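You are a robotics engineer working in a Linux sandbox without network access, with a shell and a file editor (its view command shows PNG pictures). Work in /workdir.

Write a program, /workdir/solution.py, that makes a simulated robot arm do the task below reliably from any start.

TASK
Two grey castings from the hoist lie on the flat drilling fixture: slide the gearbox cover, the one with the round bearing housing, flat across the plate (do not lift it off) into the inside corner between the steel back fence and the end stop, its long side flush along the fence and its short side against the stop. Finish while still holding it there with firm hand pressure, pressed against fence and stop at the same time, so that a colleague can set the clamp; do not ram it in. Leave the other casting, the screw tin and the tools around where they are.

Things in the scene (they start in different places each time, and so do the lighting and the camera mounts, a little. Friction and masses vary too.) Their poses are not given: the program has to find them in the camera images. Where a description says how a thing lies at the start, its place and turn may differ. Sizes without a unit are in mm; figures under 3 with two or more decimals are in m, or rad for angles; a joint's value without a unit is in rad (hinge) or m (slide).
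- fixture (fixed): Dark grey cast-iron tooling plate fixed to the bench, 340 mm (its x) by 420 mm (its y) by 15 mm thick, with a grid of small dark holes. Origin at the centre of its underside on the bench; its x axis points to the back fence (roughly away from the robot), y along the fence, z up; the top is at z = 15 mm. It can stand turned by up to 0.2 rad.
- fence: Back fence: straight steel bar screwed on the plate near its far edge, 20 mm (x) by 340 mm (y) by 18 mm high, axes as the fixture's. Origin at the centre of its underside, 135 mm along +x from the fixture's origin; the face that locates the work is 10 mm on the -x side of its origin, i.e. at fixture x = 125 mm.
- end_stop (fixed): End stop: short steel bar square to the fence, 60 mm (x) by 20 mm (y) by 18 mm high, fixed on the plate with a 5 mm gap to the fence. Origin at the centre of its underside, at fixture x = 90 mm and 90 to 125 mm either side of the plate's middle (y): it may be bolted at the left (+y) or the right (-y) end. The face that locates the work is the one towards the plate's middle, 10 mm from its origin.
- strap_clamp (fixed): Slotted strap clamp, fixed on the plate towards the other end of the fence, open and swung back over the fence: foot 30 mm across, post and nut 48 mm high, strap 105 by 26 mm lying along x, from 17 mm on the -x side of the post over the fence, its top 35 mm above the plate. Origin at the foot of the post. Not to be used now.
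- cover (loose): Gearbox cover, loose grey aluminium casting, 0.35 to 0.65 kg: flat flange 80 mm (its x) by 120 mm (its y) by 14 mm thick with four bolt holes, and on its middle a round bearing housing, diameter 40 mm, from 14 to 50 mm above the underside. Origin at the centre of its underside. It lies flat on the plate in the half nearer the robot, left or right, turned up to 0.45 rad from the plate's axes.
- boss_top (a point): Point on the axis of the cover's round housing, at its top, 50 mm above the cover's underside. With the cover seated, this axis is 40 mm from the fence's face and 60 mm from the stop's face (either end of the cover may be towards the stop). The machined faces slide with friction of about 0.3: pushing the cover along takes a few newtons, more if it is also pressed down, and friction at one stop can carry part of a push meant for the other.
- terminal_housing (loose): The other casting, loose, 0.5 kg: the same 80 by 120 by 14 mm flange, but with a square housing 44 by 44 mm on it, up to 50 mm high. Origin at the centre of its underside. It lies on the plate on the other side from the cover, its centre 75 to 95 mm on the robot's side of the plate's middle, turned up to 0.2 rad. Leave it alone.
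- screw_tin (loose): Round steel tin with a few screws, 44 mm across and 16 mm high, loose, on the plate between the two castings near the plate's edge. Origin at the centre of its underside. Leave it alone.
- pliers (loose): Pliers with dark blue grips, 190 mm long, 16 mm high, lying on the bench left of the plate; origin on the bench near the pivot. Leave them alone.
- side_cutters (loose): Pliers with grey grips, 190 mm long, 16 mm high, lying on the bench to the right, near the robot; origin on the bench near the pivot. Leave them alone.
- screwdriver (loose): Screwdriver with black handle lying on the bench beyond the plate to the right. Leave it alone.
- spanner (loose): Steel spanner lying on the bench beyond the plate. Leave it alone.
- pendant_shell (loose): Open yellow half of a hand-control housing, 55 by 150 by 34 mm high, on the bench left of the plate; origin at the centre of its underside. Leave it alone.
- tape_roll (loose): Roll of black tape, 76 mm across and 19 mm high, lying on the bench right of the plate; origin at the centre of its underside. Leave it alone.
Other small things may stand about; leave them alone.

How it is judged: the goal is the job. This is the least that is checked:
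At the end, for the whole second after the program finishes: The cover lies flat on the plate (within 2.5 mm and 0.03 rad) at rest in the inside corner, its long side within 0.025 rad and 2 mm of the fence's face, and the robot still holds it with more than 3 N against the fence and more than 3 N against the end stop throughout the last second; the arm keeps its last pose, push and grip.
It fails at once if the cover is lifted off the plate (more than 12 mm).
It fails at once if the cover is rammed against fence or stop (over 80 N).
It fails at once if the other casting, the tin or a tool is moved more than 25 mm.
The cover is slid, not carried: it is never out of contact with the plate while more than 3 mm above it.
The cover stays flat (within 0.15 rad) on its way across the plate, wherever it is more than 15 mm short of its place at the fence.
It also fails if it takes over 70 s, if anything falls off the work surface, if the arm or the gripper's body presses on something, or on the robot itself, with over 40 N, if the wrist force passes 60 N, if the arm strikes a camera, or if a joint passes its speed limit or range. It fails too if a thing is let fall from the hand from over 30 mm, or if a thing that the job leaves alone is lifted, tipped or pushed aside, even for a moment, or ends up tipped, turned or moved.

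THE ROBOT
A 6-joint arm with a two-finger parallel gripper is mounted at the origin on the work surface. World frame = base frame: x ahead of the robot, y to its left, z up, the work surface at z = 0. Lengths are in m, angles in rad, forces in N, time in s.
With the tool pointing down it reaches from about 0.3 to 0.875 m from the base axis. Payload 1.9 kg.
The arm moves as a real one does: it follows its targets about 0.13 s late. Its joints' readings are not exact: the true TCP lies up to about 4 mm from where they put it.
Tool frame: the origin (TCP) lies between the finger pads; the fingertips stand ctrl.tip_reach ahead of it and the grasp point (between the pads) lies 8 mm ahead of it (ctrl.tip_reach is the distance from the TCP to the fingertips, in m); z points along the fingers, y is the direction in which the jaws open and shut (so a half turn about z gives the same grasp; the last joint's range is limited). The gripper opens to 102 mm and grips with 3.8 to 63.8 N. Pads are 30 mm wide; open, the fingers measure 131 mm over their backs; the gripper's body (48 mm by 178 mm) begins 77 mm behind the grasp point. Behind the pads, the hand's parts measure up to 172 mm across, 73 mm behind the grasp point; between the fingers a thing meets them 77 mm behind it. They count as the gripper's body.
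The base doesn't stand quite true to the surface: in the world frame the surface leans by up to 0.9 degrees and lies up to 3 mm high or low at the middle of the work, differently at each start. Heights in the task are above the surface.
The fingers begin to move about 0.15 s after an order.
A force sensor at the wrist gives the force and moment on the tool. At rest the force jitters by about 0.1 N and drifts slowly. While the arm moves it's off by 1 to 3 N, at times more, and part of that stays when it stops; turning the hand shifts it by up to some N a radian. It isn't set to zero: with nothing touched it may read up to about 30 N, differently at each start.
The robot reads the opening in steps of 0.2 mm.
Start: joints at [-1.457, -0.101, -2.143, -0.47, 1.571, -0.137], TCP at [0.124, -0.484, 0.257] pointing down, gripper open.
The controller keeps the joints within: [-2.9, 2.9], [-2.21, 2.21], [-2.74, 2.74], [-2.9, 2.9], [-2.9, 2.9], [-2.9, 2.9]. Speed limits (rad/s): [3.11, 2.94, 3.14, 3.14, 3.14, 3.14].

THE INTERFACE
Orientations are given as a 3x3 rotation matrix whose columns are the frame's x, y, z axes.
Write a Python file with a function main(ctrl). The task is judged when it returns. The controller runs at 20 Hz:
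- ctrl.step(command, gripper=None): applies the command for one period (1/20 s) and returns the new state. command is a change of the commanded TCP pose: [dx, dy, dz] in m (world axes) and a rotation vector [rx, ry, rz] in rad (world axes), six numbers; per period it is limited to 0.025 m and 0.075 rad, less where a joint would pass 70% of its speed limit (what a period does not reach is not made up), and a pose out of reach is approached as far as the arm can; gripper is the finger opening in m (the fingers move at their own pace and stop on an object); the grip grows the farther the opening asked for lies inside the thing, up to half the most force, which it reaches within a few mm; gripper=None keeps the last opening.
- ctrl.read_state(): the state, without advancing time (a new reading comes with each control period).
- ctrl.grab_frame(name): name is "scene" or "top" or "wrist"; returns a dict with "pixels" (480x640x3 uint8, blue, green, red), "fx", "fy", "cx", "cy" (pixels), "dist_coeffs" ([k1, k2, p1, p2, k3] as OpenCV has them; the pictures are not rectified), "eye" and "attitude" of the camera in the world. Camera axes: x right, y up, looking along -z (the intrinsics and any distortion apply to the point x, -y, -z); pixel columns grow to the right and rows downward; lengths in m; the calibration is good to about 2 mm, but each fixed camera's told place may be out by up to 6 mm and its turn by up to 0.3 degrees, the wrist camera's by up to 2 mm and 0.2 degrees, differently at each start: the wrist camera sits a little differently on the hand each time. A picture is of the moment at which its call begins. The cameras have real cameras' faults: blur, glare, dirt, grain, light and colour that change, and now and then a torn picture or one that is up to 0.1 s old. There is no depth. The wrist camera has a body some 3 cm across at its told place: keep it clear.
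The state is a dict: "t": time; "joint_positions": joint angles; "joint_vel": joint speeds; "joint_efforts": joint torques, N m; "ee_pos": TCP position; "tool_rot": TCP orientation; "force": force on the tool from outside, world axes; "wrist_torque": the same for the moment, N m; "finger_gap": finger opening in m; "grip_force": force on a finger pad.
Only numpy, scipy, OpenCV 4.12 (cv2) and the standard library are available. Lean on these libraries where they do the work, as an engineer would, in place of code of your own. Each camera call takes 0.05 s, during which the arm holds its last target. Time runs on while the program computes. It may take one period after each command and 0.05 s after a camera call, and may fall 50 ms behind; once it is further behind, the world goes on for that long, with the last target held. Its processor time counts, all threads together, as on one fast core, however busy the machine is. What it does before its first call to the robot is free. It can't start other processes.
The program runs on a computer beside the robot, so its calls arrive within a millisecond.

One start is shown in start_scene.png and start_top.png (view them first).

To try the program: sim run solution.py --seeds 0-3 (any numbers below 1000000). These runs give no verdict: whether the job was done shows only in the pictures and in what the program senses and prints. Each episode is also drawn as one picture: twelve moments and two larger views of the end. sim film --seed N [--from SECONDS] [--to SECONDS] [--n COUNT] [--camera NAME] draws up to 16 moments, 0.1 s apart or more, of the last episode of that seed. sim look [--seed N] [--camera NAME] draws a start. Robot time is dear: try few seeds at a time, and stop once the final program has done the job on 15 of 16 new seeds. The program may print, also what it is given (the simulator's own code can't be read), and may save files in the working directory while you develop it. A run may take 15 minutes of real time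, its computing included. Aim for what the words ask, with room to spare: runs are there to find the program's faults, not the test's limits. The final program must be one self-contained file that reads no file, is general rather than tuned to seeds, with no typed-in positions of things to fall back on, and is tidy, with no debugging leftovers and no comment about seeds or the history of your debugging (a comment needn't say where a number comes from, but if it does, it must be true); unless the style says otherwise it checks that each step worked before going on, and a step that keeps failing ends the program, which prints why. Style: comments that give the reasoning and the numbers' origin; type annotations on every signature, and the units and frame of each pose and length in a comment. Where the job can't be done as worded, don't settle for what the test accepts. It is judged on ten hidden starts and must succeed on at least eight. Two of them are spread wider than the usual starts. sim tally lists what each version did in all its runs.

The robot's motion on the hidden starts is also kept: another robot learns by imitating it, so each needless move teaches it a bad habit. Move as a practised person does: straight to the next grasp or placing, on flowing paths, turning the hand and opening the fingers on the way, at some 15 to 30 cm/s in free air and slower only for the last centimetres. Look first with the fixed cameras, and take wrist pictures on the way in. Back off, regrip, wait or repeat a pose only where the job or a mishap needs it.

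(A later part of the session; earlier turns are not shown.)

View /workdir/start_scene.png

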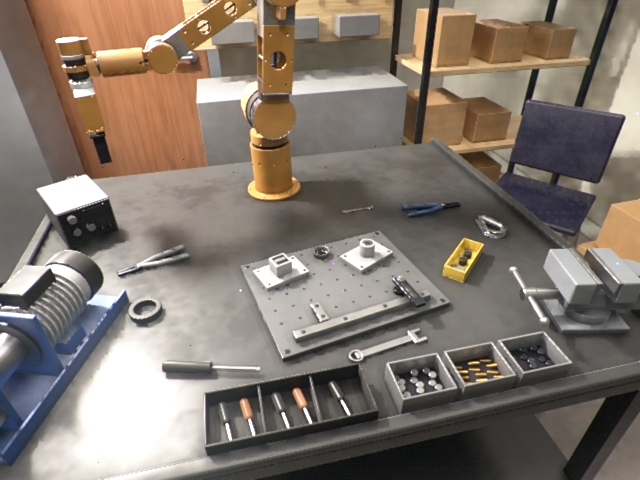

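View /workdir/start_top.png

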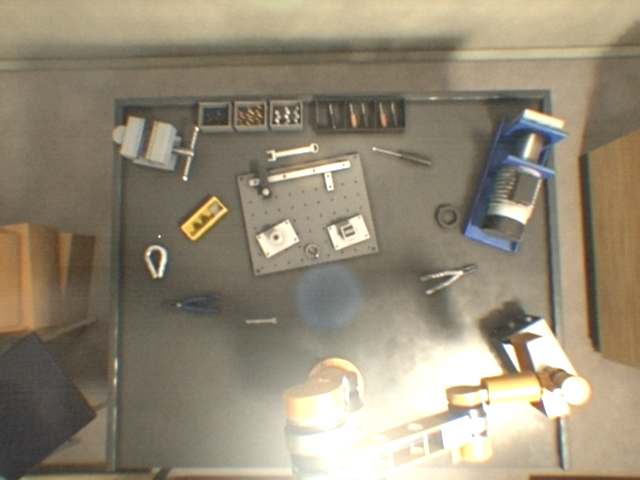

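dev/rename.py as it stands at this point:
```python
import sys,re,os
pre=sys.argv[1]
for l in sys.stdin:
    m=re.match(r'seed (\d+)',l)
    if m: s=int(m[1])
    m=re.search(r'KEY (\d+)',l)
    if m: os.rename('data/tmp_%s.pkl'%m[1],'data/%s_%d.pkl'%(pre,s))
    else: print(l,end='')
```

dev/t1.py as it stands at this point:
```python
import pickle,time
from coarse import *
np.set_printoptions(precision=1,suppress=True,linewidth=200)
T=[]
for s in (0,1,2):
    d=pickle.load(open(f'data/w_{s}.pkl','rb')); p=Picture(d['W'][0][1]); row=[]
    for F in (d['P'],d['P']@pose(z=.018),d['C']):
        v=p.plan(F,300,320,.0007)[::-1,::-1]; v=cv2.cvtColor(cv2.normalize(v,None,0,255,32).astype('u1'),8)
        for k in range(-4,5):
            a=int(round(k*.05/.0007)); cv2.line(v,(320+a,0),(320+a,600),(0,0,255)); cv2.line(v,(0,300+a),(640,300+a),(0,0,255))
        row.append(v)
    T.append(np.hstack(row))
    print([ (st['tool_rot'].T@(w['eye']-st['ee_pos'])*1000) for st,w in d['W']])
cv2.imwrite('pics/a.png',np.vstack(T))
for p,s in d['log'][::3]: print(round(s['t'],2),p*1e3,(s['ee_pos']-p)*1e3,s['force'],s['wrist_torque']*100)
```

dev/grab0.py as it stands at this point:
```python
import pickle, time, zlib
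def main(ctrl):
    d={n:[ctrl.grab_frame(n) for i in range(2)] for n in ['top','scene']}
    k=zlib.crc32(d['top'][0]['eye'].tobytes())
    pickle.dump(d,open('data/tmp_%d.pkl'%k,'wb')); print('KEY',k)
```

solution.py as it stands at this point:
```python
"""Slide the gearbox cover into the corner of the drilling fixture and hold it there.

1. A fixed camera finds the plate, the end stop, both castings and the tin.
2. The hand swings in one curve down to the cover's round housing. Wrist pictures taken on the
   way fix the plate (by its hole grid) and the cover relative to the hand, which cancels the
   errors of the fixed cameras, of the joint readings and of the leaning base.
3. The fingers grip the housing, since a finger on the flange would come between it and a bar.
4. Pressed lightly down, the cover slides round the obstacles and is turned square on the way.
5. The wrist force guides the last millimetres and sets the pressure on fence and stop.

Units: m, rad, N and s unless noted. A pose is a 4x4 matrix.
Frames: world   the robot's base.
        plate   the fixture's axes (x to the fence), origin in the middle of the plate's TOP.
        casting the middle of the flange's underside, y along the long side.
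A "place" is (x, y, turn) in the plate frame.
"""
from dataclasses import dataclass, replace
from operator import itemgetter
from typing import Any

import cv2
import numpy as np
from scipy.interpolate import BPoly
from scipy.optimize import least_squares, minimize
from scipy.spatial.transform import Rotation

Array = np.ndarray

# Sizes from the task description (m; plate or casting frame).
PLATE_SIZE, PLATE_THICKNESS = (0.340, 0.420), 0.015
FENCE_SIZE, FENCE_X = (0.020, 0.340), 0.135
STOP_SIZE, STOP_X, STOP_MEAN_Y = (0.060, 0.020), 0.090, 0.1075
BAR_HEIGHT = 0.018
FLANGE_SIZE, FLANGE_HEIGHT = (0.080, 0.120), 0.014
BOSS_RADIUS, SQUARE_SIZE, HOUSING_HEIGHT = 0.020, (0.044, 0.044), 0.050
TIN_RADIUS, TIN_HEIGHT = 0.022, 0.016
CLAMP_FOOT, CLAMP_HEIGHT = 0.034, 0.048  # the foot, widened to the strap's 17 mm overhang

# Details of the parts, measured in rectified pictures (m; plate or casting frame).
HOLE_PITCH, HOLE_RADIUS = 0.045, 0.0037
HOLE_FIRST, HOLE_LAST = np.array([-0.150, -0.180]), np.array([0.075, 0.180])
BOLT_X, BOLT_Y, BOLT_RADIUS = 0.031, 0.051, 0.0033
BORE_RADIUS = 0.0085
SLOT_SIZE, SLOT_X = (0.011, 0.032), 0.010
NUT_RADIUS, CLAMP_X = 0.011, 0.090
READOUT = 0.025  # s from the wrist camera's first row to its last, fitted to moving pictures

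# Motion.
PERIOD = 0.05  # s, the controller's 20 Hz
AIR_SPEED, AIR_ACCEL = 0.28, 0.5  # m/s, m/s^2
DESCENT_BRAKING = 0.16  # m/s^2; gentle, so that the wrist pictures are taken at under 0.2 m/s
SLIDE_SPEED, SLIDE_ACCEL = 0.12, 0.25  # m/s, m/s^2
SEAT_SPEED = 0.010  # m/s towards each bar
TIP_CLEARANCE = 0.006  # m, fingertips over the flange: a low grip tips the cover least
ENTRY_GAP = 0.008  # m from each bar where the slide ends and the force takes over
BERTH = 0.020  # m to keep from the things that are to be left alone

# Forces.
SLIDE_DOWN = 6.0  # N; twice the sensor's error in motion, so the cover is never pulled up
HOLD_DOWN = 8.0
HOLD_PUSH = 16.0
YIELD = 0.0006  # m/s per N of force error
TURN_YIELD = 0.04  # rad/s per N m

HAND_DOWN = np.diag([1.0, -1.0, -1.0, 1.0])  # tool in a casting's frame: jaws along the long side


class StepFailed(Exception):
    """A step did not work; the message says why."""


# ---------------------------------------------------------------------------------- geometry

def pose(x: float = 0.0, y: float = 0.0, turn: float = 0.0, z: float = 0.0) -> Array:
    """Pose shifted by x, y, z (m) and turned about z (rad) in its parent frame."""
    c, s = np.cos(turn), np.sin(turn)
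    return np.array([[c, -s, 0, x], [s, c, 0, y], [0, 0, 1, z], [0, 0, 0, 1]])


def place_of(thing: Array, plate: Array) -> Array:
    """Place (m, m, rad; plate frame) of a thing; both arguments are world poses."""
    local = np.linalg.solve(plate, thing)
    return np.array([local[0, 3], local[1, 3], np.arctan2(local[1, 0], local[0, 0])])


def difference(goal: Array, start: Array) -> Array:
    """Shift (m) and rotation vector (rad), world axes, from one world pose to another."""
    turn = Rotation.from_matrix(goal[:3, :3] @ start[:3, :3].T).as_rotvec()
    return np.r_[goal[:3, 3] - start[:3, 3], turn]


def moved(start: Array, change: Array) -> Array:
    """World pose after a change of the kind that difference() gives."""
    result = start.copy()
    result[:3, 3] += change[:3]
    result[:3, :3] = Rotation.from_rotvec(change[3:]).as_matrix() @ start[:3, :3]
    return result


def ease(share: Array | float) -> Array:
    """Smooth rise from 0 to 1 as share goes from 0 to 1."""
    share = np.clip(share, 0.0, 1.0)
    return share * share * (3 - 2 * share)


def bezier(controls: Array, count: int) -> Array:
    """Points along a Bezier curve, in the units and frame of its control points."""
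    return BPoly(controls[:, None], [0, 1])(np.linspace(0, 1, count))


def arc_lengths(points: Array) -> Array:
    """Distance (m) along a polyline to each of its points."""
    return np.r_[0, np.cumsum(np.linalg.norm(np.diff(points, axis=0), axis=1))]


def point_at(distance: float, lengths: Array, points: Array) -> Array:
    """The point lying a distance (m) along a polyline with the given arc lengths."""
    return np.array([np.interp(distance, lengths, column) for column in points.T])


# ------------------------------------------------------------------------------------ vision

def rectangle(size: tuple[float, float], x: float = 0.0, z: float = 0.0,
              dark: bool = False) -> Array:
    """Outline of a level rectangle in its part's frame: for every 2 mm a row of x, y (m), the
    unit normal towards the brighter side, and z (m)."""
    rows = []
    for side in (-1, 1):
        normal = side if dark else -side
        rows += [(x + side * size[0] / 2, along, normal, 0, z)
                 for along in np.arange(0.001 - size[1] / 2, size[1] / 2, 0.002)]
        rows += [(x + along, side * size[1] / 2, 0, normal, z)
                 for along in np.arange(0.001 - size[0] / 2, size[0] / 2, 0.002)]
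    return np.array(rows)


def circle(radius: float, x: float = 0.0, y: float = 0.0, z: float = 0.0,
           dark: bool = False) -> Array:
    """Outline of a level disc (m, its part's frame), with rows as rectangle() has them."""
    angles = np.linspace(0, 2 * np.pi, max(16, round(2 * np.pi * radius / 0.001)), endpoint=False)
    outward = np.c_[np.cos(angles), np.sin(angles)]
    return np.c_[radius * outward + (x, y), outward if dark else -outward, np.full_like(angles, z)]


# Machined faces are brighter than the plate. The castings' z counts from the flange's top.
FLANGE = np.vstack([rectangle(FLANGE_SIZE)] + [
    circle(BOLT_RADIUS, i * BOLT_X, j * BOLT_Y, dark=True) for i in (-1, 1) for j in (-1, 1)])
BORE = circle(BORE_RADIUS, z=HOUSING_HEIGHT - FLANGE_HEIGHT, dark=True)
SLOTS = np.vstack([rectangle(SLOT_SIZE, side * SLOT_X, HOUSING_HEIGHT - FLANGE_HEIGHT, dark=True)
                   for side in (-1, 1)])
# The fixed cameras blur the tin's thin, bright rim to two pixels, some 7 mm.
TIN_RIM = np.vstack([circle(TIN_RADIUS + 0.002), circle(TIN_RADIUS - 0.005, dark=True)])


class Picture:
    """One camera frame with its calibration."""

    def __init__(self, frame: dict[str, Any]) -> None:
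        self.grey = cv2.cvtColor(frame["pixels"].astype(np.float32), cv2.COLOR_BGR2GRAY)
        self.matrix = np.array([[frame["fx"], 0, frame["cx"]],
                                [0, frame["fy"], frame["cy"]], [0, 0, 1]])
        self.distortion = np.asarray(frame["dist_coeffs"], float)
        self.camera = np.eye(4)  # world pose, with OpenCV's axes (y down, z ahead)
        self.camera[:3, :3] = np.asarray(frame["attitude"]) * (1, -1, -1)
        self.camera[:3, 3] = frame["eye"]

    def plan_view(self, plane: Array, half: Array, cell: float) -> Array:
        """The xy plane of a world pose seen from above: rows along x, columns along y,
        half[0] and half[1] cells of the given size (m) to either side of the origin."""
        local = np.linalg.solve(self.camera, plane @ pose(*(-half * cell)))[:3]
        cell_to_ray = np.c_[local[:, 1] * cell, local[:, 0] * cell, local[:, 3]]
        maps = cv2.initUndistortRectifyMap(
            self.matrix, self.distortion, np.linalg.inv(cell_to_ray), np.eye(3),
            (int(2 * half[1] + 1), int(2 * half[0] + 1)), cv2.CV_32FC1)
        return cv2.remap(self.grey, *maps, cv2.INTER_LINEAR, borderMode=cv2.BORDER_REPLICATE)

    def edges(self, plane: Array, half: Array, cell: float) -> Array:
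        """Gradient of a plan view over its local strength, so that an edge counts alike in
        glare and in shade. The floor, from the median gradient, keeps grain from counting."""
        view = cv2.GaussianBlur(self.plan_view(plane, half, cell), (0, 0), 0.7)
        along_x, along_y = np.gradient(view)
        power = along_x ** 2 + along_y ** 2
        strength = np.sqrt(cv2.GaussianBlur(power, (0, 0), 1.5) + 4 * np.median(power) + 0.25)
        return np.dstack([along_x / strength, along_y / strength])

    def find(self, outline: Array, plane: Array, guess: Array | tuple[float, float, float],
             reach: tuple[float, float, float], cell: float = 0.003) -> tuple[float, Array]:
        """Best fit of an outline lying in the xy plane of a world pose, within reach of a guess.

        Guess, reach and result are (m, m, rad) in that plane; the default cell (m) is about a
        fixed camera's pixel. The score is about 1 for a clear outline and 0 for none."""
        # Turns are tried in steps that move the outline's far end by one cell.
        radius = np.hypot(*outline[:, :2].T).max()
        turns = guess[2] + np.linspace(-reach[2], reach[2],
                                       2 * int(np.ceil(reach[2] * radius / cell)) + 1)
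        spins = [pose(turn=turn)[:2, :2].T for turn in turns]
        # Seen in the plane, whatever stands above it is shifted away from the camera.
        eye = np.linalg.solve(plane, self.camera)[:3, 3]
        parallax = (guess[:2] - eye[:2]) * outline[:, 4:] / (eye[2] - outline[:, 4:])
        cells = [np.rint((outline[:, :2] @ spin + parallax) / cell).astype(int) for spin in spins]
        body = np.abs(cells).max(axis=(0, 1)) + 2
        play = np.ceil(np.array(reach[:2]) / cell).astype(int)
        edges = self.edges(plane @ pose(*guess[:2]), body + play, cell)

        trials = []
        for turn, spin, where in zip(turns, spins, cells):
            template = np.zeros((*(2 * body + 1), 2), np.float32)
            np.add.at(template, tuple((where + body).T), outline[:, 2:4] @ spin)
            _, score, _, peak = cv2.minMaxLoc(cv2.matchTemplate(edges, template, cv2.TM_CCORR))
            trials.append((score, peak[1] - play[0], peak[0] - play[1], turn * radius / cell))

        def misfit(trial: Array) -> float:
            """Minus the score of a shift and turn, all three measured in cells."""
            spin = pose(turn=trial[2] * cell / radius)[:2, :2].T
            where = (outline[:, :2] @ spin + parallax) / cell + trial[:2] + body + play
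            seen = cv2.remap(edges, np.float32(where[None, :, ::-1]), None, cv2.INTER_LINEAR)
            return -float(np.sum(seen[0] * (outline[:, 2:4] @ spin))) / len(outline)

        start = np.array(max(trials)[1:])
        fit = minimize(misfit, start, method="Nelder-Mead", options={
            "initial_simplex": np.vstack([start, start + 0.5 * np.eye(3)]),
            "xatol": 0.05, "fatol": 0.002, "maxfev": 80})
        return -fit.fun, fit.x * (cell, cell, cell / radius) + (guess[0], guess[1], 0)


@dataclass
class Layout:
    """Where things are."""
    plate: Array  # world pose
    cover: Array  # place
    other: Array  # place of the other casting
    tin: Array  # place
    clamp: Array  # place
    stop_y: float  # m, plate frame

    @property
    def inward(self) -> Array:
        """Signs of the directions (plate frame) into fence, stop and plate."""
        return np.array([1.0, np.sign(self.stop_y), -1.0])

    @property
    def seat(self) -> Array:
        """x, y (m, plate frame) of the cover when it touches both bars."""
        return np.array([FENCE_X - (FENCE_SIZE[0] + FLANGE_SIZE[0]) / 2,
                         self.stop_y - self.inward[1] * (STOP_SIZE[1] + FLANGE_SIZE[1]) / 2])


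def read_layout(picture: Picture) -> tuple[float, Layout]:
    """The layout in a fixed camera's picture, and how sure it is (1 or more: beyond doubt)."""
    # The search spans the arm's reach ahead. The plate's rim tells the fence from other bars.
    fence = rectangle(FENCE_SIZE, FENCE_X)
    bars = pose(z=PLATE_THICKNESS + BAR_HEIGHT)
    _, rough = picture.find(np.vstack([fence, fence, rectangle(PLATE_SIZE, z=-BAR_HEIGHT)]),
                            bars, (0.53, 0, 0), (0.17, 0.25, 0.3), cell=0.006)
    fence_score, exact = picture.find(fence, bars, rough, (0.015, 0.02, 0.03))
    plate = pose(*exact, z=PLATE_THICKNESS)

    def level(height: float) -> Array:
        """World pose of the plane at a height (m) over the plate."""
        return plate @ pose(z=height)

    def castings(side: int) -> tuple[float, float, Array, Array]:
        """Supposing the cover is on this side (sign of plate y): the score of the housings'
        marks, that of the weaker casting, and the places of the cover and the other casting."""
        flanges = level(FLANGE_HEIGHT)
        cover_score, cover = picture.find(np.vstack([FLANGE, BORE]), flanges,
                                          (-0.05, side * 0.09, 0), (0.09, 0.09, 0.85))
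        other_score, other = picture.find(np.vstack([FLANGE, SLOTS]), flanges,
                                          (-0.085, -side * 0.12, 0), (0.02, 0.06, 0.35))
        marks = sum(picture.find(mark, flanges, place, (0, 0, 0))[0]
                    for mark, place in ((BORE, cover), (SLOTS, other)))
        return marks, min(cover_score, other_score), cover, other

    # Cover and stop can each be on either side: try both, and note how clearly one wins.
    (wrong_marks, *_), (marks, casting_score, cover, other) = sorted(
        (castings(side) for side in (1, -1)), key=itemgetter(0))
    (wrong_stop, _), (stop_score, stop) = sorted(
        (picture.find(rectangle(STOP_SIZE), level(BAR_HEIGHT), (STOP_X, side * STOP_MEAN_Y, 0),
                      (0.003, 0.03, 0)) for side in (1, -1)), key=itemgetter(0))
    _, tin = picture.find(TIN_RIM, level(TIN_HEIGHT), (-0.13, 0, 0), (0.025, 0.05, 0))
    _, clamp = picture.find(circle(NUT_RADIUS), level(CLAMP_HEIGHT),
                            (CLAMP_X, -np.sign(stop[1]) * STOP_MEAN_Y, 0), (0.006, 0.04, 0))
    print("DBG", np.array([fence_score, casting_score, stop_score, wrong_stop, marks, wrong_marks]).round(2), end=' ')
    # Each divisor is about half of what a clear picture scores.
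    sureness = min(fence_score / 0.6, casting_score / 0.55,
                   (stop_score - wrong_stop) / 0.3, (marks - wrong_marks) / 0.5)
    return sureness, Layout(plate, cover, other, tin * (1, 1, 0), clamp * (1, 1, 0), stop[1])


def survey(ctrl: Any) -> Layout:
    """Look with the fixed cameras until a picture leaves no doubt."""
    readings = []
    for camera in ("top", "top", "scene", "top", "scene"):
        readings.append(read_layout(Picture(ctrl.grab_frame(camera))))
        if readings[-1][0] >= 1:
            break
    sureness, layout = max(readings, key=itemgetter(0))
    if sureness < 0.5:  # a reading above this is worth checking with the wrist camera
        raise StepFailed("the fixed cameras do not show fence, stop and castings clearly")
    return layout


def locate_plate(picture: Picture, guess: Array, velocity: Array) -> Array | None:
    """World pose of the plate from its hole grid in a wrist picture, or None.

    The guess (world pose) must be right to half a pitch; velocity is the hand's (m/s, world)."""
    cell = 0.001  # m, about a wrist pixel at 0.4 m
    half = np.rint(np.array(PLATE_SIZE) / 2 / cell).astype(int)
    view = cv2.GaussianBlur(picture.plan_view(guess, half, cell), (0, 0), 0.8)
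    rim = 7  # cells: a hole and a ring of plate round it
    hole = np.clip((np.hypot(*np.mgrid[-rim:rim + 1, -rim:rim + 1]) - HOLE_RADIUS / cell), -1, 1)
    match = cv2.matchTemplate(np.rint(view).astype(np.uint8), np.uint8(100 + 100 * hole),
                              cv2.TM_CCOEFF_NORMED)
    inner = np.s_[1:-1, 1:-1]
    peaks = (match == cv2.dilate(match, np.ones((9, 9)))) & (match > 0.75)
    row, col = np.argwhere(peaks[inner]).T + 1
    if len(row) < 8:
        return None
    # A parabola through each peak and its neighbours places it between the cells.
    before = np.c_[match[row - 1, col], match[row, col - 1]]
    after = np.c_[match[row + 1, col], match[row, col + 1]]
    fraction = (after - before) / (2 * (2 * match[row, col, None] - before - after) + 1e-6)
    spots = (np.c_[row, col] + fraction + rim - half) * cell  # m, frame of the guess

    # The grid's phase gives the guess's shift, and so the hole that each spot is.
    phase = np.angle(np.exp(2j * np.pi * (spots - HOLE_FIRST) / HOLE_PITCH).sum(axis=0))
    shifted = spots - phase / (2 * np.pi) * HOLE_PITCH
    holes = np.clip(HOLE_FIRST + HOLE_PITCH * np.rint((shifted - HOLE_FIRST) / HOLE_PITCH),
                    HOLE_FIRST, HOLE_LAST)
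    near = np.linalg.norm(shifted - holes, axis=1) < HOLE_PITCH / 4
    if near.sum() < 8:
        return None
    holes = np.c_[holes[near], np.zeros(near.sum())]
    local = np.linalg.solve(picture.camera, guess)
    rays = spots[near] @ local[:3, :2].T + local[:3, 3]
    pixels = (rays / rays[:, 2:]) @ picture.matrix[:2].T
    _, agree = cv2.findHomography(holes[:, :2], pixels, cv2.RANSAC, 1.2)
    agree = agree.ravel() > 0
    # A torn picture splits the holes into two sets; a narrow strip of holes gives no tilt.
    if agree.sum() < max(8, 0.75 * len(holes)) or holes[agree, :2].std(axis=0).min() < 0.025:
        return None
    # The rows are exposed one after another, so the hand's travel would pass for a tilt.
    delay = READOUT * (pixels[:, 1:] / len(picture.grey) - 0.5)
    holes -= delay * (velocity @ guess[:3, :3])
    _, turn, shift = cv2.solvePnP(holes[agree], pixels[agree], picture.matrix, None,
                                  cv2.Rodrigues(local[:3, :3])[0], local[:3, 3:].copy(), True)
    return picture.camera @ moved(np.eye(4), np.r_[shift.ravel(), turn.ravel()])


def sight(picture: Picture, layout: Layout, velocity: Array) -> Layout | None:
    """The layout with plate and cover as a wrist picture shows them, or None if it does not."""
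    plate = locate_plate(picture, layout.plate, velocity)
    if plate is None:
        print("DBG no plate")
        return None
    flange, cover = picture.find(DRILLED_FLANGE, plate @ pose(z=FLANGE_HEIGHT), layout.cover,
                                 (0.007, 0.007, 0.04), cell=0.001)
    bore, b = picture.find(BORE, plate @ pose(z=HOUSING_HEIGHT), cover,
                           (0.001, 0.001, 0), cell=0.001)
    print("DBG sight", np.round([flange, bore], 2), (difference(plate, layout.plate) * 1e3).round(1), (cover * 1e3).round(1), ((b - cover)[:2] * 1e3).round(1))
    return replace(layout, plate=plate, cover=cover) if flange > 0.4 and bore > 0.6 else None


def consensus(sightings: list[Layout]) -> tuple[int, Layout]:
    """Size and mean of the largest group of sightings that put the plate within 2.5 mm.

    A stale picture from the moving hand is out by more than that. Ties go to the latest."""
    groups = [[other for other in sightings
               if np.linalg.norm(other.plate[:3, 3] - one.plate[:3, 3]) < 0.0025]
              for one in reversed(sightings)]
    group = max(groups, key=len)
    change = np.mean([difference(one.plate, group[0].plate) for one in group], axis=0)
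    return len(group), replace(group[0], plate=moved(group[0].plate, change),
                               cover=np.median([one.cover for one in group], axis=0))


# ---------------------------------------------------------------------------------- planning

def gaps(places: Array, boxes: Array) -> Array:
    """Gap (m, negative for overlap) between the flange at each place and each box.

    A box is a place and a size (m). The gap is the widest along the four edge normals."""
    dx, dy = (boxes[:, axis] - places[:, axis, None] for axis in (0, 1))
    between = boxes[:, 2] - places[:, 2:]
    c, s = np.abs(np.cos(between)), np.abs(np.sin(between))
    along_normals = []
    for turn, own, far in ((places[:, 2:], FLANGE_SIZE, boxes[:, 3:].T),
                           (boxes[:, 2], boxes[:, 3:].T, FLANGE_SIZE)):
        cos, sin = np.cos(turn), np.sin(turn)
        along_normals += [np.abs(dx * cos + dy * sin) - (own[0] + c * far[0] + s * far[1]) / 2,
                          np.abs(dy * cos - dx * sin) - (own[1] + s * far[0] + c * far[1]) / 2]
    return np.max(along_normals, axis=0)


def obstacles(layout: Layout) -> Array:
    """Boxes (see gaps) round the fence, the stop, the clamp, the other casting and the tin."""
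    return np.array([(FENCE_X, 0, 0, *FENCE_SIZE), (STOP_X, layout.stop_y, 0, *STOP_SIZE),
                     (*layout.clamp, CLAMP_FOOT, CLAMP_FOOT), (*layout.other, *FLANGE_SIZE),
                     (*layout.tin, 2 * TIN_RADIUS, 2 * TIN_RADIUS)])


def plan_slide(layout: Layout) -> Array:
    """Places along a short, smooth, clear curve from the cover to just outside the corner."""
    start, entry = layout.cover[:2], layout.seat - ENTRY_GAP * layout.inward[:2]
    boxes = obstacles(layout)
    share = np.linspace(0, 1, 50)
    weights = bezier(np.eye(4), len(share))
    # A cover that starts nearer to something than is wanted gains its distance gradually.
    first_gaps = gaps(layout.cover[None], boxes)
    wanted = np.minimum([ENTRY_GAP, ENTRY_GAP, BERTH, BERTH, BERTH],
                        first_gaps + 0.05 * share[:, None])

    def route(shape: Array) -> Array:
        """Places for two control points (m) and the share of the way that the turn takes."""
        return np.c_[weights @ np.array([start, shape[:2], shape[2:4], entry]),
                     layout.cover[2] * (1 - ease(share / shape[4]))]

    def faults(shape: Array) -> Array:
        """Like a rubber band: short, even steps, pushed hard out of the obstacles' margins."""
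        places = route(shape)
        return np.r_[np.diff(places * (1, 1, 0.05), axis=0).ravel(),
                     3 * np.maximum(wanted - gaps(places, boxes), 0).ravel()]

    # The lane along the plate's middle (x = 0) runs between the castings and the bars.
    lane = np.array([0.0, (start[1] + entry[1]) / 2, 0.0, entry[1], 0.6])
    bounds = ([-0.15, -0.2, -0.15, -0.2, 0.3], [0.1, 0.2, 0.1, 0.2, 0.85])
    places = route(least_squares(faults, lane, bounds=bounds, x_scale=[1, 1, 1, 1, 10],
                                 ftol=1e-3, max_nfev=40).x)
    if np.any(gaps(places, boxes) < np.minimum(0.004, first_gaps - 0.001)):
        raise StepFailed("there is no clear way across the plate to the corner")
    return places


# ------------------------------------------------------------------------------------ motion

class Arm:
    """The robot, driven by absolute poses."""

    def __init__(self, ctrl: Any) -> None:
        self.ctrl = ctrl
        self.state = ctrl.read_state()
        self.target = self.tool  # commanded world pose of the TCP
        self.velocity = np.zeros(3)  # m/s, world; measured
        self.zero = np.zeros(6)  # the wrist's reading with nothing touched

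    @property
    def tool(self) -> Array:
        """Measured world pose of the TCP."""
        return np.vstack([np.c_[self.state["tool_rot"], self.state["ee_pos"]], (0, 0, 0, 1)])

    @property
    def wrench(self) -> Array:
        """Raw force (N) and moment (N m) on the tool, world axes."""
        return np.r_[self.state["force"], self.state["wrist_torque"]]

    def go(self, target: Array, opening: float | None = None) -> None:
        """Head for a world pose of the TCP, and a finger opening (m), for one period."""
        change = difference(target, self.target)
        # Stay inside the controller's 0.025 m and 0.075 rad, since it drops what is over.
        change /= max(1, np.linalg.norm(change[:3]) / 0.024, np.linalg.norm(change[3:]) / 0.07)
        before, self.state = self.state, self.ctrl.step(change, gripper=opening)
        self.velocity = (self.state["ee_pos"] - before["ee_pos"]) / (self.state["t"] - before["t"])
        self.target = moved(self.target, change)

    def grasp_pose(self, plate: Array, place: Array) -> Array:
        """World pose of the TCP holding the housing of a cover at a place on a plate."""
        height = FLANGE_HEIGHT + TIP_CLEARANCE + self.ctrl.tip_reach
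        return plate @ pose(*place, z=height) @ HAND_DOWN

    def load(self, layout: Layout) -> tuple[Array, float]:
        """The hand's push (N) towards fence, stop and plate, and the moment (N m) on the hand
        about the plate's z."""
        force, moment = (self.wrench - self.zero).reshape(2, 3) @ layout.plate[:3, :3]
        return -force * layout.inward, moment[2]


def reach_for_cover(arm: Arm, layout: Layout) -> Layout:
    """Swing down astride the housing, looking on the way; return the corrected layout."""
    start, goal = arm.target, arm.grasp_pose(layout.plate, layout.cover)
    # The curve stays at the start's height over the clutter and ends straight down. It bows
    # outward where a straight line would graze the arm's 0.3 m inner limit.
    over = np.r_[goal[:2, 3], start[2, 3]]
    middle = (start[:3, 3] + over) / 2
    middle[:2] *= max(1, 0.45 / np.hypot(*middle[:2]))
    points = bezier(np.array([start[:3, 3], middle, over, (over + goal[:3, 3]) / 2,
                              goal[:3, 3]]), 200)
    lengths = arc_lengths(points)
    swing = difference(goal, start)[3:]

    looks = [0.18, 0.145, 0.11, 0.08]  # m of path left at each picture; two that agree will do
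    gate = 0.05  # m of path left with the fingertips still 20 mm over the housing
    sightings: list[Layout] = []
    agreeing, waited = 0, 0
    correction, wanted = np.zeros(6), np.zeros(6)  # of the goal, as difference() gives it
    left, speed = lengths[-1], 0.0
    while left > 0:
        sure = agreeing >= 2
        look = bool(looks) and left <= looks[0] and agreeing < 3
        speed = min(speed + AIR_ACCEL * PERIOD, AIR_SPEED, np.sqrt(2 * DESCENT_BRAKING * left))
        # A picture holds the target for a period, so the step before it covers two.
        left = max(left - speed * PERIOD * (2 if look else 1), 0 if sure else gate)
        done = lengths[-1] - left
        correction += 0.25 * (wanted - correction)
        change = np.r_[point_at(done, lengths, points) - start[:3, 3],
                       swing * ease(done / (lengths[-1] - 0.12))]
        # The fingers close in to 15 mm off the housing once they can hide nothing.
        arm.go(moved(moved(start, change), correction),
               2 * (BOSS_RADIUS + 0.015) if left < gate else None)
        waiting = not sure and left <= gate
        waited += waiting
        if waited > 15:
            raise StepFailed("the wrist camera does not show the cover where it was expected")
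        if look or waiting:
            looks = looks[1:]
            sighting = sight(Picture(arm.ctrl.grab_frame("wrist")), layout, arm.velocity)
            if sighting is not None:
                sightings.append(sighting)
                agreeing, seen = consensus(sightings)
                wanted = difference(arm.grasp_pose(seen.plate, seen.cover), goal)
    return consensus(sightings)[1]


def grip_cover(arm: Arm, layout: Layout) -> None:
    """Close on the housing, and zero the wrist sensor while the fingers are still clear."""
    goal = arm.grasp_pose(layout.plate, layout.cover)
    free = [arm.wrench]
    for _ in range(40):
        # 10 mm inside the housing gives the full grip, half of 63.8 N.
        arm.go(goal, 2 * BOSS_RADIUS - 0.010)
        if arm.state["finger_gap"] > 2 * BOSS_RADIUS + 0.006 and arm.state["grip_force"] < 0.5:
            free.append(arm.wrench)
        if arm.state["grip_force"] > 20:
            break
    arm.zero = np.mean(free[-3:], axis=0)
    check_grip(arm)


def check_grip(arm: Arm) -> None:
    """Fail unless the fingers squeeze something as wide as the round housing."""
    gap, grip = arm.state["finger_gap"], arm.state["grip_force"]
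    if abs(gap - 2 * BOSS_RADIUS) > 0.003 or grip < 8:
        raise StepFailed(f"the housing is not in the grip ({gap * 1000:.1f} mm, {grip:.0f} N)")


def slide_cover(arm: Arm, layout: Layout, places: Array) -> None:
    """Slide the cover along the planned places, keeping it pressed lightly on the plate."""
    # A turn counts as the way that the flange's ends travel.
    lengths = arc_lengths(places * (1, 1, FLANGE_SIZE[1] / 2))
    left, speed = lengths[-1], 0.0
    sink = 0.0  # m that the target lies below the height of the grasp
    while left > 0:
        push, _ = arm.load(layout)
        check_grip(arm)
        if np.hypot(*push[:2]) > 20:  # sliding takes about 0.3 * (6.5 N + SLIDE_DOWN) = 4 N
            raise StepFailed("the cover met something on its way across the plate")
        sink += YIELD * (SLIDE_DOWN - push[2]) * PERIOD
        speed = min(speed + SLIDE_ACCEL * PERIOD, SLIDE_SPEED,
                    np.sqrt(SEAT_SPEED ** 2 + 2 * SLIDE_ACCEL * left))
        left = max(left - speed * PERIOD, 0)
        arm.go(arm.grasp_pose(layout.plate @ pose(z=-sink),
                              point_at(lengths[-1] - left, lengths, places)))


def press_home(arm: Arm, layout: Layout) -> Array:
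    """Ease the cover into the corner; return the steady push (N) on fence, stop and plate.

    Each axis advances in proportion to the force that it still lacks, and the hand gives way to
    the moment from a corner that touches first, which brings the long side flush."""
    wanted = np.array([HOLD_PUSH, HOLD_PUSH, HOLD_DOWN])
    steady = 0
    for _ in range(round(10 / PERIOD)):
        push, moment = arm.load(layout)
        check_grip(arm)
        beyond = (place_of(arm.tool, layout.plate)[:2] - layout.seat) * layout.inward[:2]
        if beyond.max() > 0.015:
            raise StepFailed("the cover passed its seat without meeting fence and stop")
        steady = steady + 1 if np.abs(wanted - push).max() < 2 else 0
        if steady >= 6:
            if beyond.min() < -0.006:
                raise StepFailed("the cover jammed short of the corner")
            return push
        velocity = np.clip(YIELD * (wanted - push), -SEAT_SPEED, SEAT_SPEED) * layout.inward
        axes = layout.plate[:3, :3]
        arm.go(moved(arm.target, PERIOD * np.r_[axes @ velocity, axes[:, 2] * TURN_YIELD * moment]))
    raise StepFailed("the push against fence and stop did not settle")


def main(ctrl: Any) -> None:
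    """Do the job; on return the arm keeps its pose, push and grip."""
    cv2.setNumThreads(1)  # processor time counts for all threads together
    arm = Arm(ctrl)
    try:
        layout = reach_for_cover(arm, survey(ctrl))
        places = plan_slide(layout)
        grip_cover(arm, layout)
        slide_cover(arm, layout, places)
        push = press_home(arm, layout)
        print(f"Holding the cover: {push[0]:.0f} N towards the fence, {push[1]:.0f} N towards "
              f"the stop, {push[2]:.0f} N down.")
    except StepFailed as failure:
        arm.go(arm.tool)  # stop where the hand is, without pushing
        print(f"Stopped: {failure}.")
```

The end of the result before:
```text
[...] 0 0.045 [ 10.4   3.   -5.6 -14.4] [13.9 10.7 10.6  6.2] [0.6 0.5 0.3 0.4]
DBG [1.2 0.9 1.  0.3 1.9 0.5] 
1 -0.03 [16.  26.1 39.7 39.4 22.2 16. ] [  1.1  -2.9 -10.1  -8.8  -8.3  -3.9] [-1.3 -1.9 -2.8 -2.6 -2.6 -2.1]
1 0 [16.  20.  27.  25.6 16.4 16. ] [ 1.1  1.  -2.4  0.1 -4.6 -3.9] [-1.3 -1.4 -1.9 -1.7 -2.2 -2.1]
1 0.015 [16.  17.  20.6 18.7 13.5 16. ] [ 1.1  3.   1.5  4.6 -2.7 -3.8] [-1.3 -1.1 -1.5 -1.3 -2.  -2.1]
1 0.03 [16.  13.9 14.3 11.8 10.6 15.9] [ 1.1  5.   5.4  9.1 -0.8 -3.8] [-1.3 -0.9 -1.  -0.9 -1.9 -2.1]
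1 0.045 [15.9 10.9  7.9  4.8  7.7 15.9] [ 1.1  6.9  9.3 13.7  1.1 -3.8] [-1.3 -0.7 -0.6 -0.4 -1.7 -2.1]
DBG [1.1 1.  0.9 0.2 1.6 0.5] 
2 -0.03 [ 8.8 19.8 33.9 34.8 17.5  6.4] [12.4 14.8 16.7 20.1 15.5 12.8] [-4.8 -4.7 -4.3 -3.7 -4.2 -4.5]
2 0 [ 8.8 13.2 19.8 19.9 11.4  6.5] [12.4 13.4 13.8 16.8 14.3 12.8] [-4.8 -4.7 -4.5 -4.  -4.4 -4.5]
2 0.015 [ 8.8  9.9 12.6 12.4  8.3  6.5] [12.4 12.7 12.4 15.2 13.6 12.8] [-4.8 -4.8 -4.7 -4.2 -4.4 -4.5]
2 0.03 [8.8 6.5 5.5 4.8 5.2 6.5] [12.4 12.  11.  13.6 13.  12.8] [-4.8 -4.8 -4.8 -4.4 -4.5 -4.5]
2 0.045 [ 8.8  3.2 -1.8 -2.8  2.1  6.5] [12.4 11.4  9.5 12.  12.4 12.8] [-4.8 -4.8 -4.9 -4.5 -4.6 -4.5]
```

```bash
cd /workdir; sed -i 's/^READOUT = 0.025/READOUT = 0.020/' solution.py
cat > dev/t4.py <<'E'
import sys,time
sys.path.insert(0,'.')
from solution import *
np.set_printoptions(precision=3,suppress=True,linewidth=220)
r=np.random.default_rng(0);U=r.uniform;n=0;res=[];T=[];fail=0
while n<600:
    a,b=r.choice([-1,1],2)
    L=Layout(np.eye(4),np.array([U(-.105,.01),a*U(.02,.14),U(-.75,.75)]),np.array([U(-.095,-.075),-a*U(.113,.14),U(-.2,.2)]),np.array([U(-.135,-.12),U(-.01,.01),0]),np.array([.09,-b*U(.09,.125),0]),b*U(.09,.125))
    B=obstacles(L); g0=gaps(L.cover[None],B)[0]
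    if g0.min()<.004: continue
    n+=1;t=time.process_time()
    try:P=plan_slide(L)
    except StepFailed: fail+=1;print('fail',L.cover,L.other,L.stop_y,g0);continue
    g=gaps(P,B).min(0);res.append([time.process_time()-t,*np.where(g<g0-.0005,g,.05)])
    if len(T)<24:
        im=np.full((300,330,3),255,'u1');px=lambda p:np.int32(np.c_[165-p[:,1]*750,140-p[:,0]*750])
        def box(b,c):
            q=np.array([[1,1],[1,-1],[-1,-1],[-1,1]])*b[3:]/2@pose(turn=b[2])[:2,:2].T+b[:2];cv2.polylines(im,[px(q)],True,c)
        for p in P[::7]:box(np.r_[p,FLANGE_SIZE],(255,170,120))
        for b in B:box(b,(0,0,0))
        cv2.polylines(im,[px(P)],False,(0,0,255),2);T.append(im)
print(fail,np.percentile(res,[0,1,10,50,99],axis=0))
cv2.imwrite('pics/a.png',np.vstack([np.hstack(T[i:i+6]) for i in range(0,24,6)]))
E
python3 dev/t4.py
cat > dev/tail.py <<'E'

_main=main
def main(ctrl):
    import pickle,zlib
    log=[];F=[];ph=['']; keep={}
    class P:
        tip_reach=ctrl.tip_reach
        def read_state(s): return ctrl.read_state()
        def step(s,c,gripper=None):
            st=ctrl.step(c,gripper=gripper); log.append((ph[0],np.array(c),gripper,st)); return st
        def grab_frame(s,n):
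            f=ctrl.grab_frame(n); F.append((n,len(log),f)); return f
    def wrap(n):
        f=globals()[n]
        def g(*a):
            ph[0]=n; keep['arm'],keep['L']=a[:2]; return f(*a)
        globals()[n]=g
    for n in('reach_for_cover','grip_cover','slide_cover','press_home'):wrap(n)
    p=P(); s0=ctrl.read_state(); _main(p); ph[0]='end'; print('T',ctrl.read_state()['t'])
    arm,L=keep['arm'],keep['L']
    for i in range(20): arm.go(arm.target)
    print('after 1s',np.round(arm.load(L)[0],1),round(arm.load(L)[1],3),'seat',(L.seat*1e3).round(1),'tool',(place_of(arm.tool,L.plate)*1e3).round(1))
    for n in('wrist','top','scene'):p.grab_frame(n)
    k=zlib.crc32(F[0][2]['eye'].tobytes()); pickle.dump(dict(s0=s0,log=log,F=F,L=vars(L),zero=arm.zero),open('data/tmp_%d.pkl'%k,'wb')); print('KEY',k)
E
cat > dev/run.sh <<'E'
cat solution.py dev/tail.py > dev/logged.py; sim run dev/logged.py --seeds $1 | python3 dev/rename.py r
E
cat > dev/log.py <<'E'
import sys,pickle
sys.path.insert(0,'.')
from solution import *
np.set_printoptions(precision=1,suppress=True,linewidth=220,formatter={'float':lambda x:'%6.1f'%x})
d=pickle.load(open(f'data/r_{sys.argv[1]}.pkl','rb'));L=Layout(**d['L']);R=L.plate[:3,:3];p=d['s0']['ee_pos'].copy()
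for i,(ph,c,g,s) in enumerate(d['log']):
    p+=c[:3]
    if s['t']>float(sys.argv[2]) and i%int(sys.argv[3])==0:
        print(ph[:5],'%.2f'%s['t'],(s['ee_pos']-L.plate[:3,3])@R*1e3,(p-s['ee_pos'])@R*1e3,Rotation.from_matrix(R.T@s['tool_rot']@HAND_DOWN[:3,:3]).as_rotvec()*1e3,-(s['force']-d['zero'][:3])@R,(s['wrist_torque']-d['zero'][3:])@R*100,'%.1f %.1f'%(s['finger_gap']*1e3,s['grip_force']))
E
sh dev/run.sh 1; python3 dev/log.py 1 1.8 2
```

View /workdir/pics/a.png

```text
0 [[0.004 0.008 0.005 0.012 0.012 0.01 ]
 [0.005 0.008 0.006 0.015 0.015 0.018]
 [0.007 0.008 0.008 0.019 0.019 0.02 ]
 [0.011 0.008 0.008 0.033 0.029 0.05 ]
 [0.024 0.008 0.008 0.084 0.062 0.078]]
seed 1: stopped at 2.01 s: the program stopped with an error, or used up its computing time (2.01 s, 0.16 s of it while the program computed)
  peaks (forces smoothed over 0.04 s; joint_speed as a share of its limit): {'wrist_N': 1.13, 'joint_speed': 0.28}
  printed:
    Traceback (most recent call last):
      File "/workdir/dev/logged.py", line 621, in main
        p=P(); s0=ctrl.read_state(); _main(p); ph[0]='end'; print('T',ctrl.read_state()['t'])
                                     ~~~~~^^^
      File "/workdir/dev/logged.py", line 593, in main
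        layout = reach_for_cover(arm, survey(ctrl))
      File "/workdir/dev/logged.py", line 618, in g
        ph[0]=n; keep['arm'],keep['L']=a[:2]; return f(*a)
                                                     ~^^^^
      File "/workdir/dev/logged.py", line 515, in reach_for_cover
        sighting = sight(Picture(arm.ctrl.grab_frame("wrist")), layout, arm.velocity)
      File "/workdir/dev/logged.py", line 356, in sight
        flange, cover = picture.find(DRILLED_FLANGE, plate @ pose(z=FLANGE_HEIGHT), layout.cover,
                                     ^^^^^^^^^^^^^^
    NameError: name 'DRILLED_FLANGE' is not defined
    DBG [1.17 0.9  1.03 0.27 1.89 0.53] 
seed 1 drawn, picture: /workdir/pics/film_25_1.png
1 run
Traceback (most recent call last):
  File "/workdir/dev/log.py", line 5, in <module>
    d=pickle.load(open(f'data/r_{sys.argv[1]}.pkl','rb'));L=Layout(**d['L']);R=L.plate[:3,:3];p=d['s0']['ee_pos'].copy()
                  ~~~~^^^^^^^^^^^^^^^^^^^^^^^^^^^^^^^^^^
FileNotFoundError: [Errno 2] No such file or directory: 'data/r_1.pkl'
```

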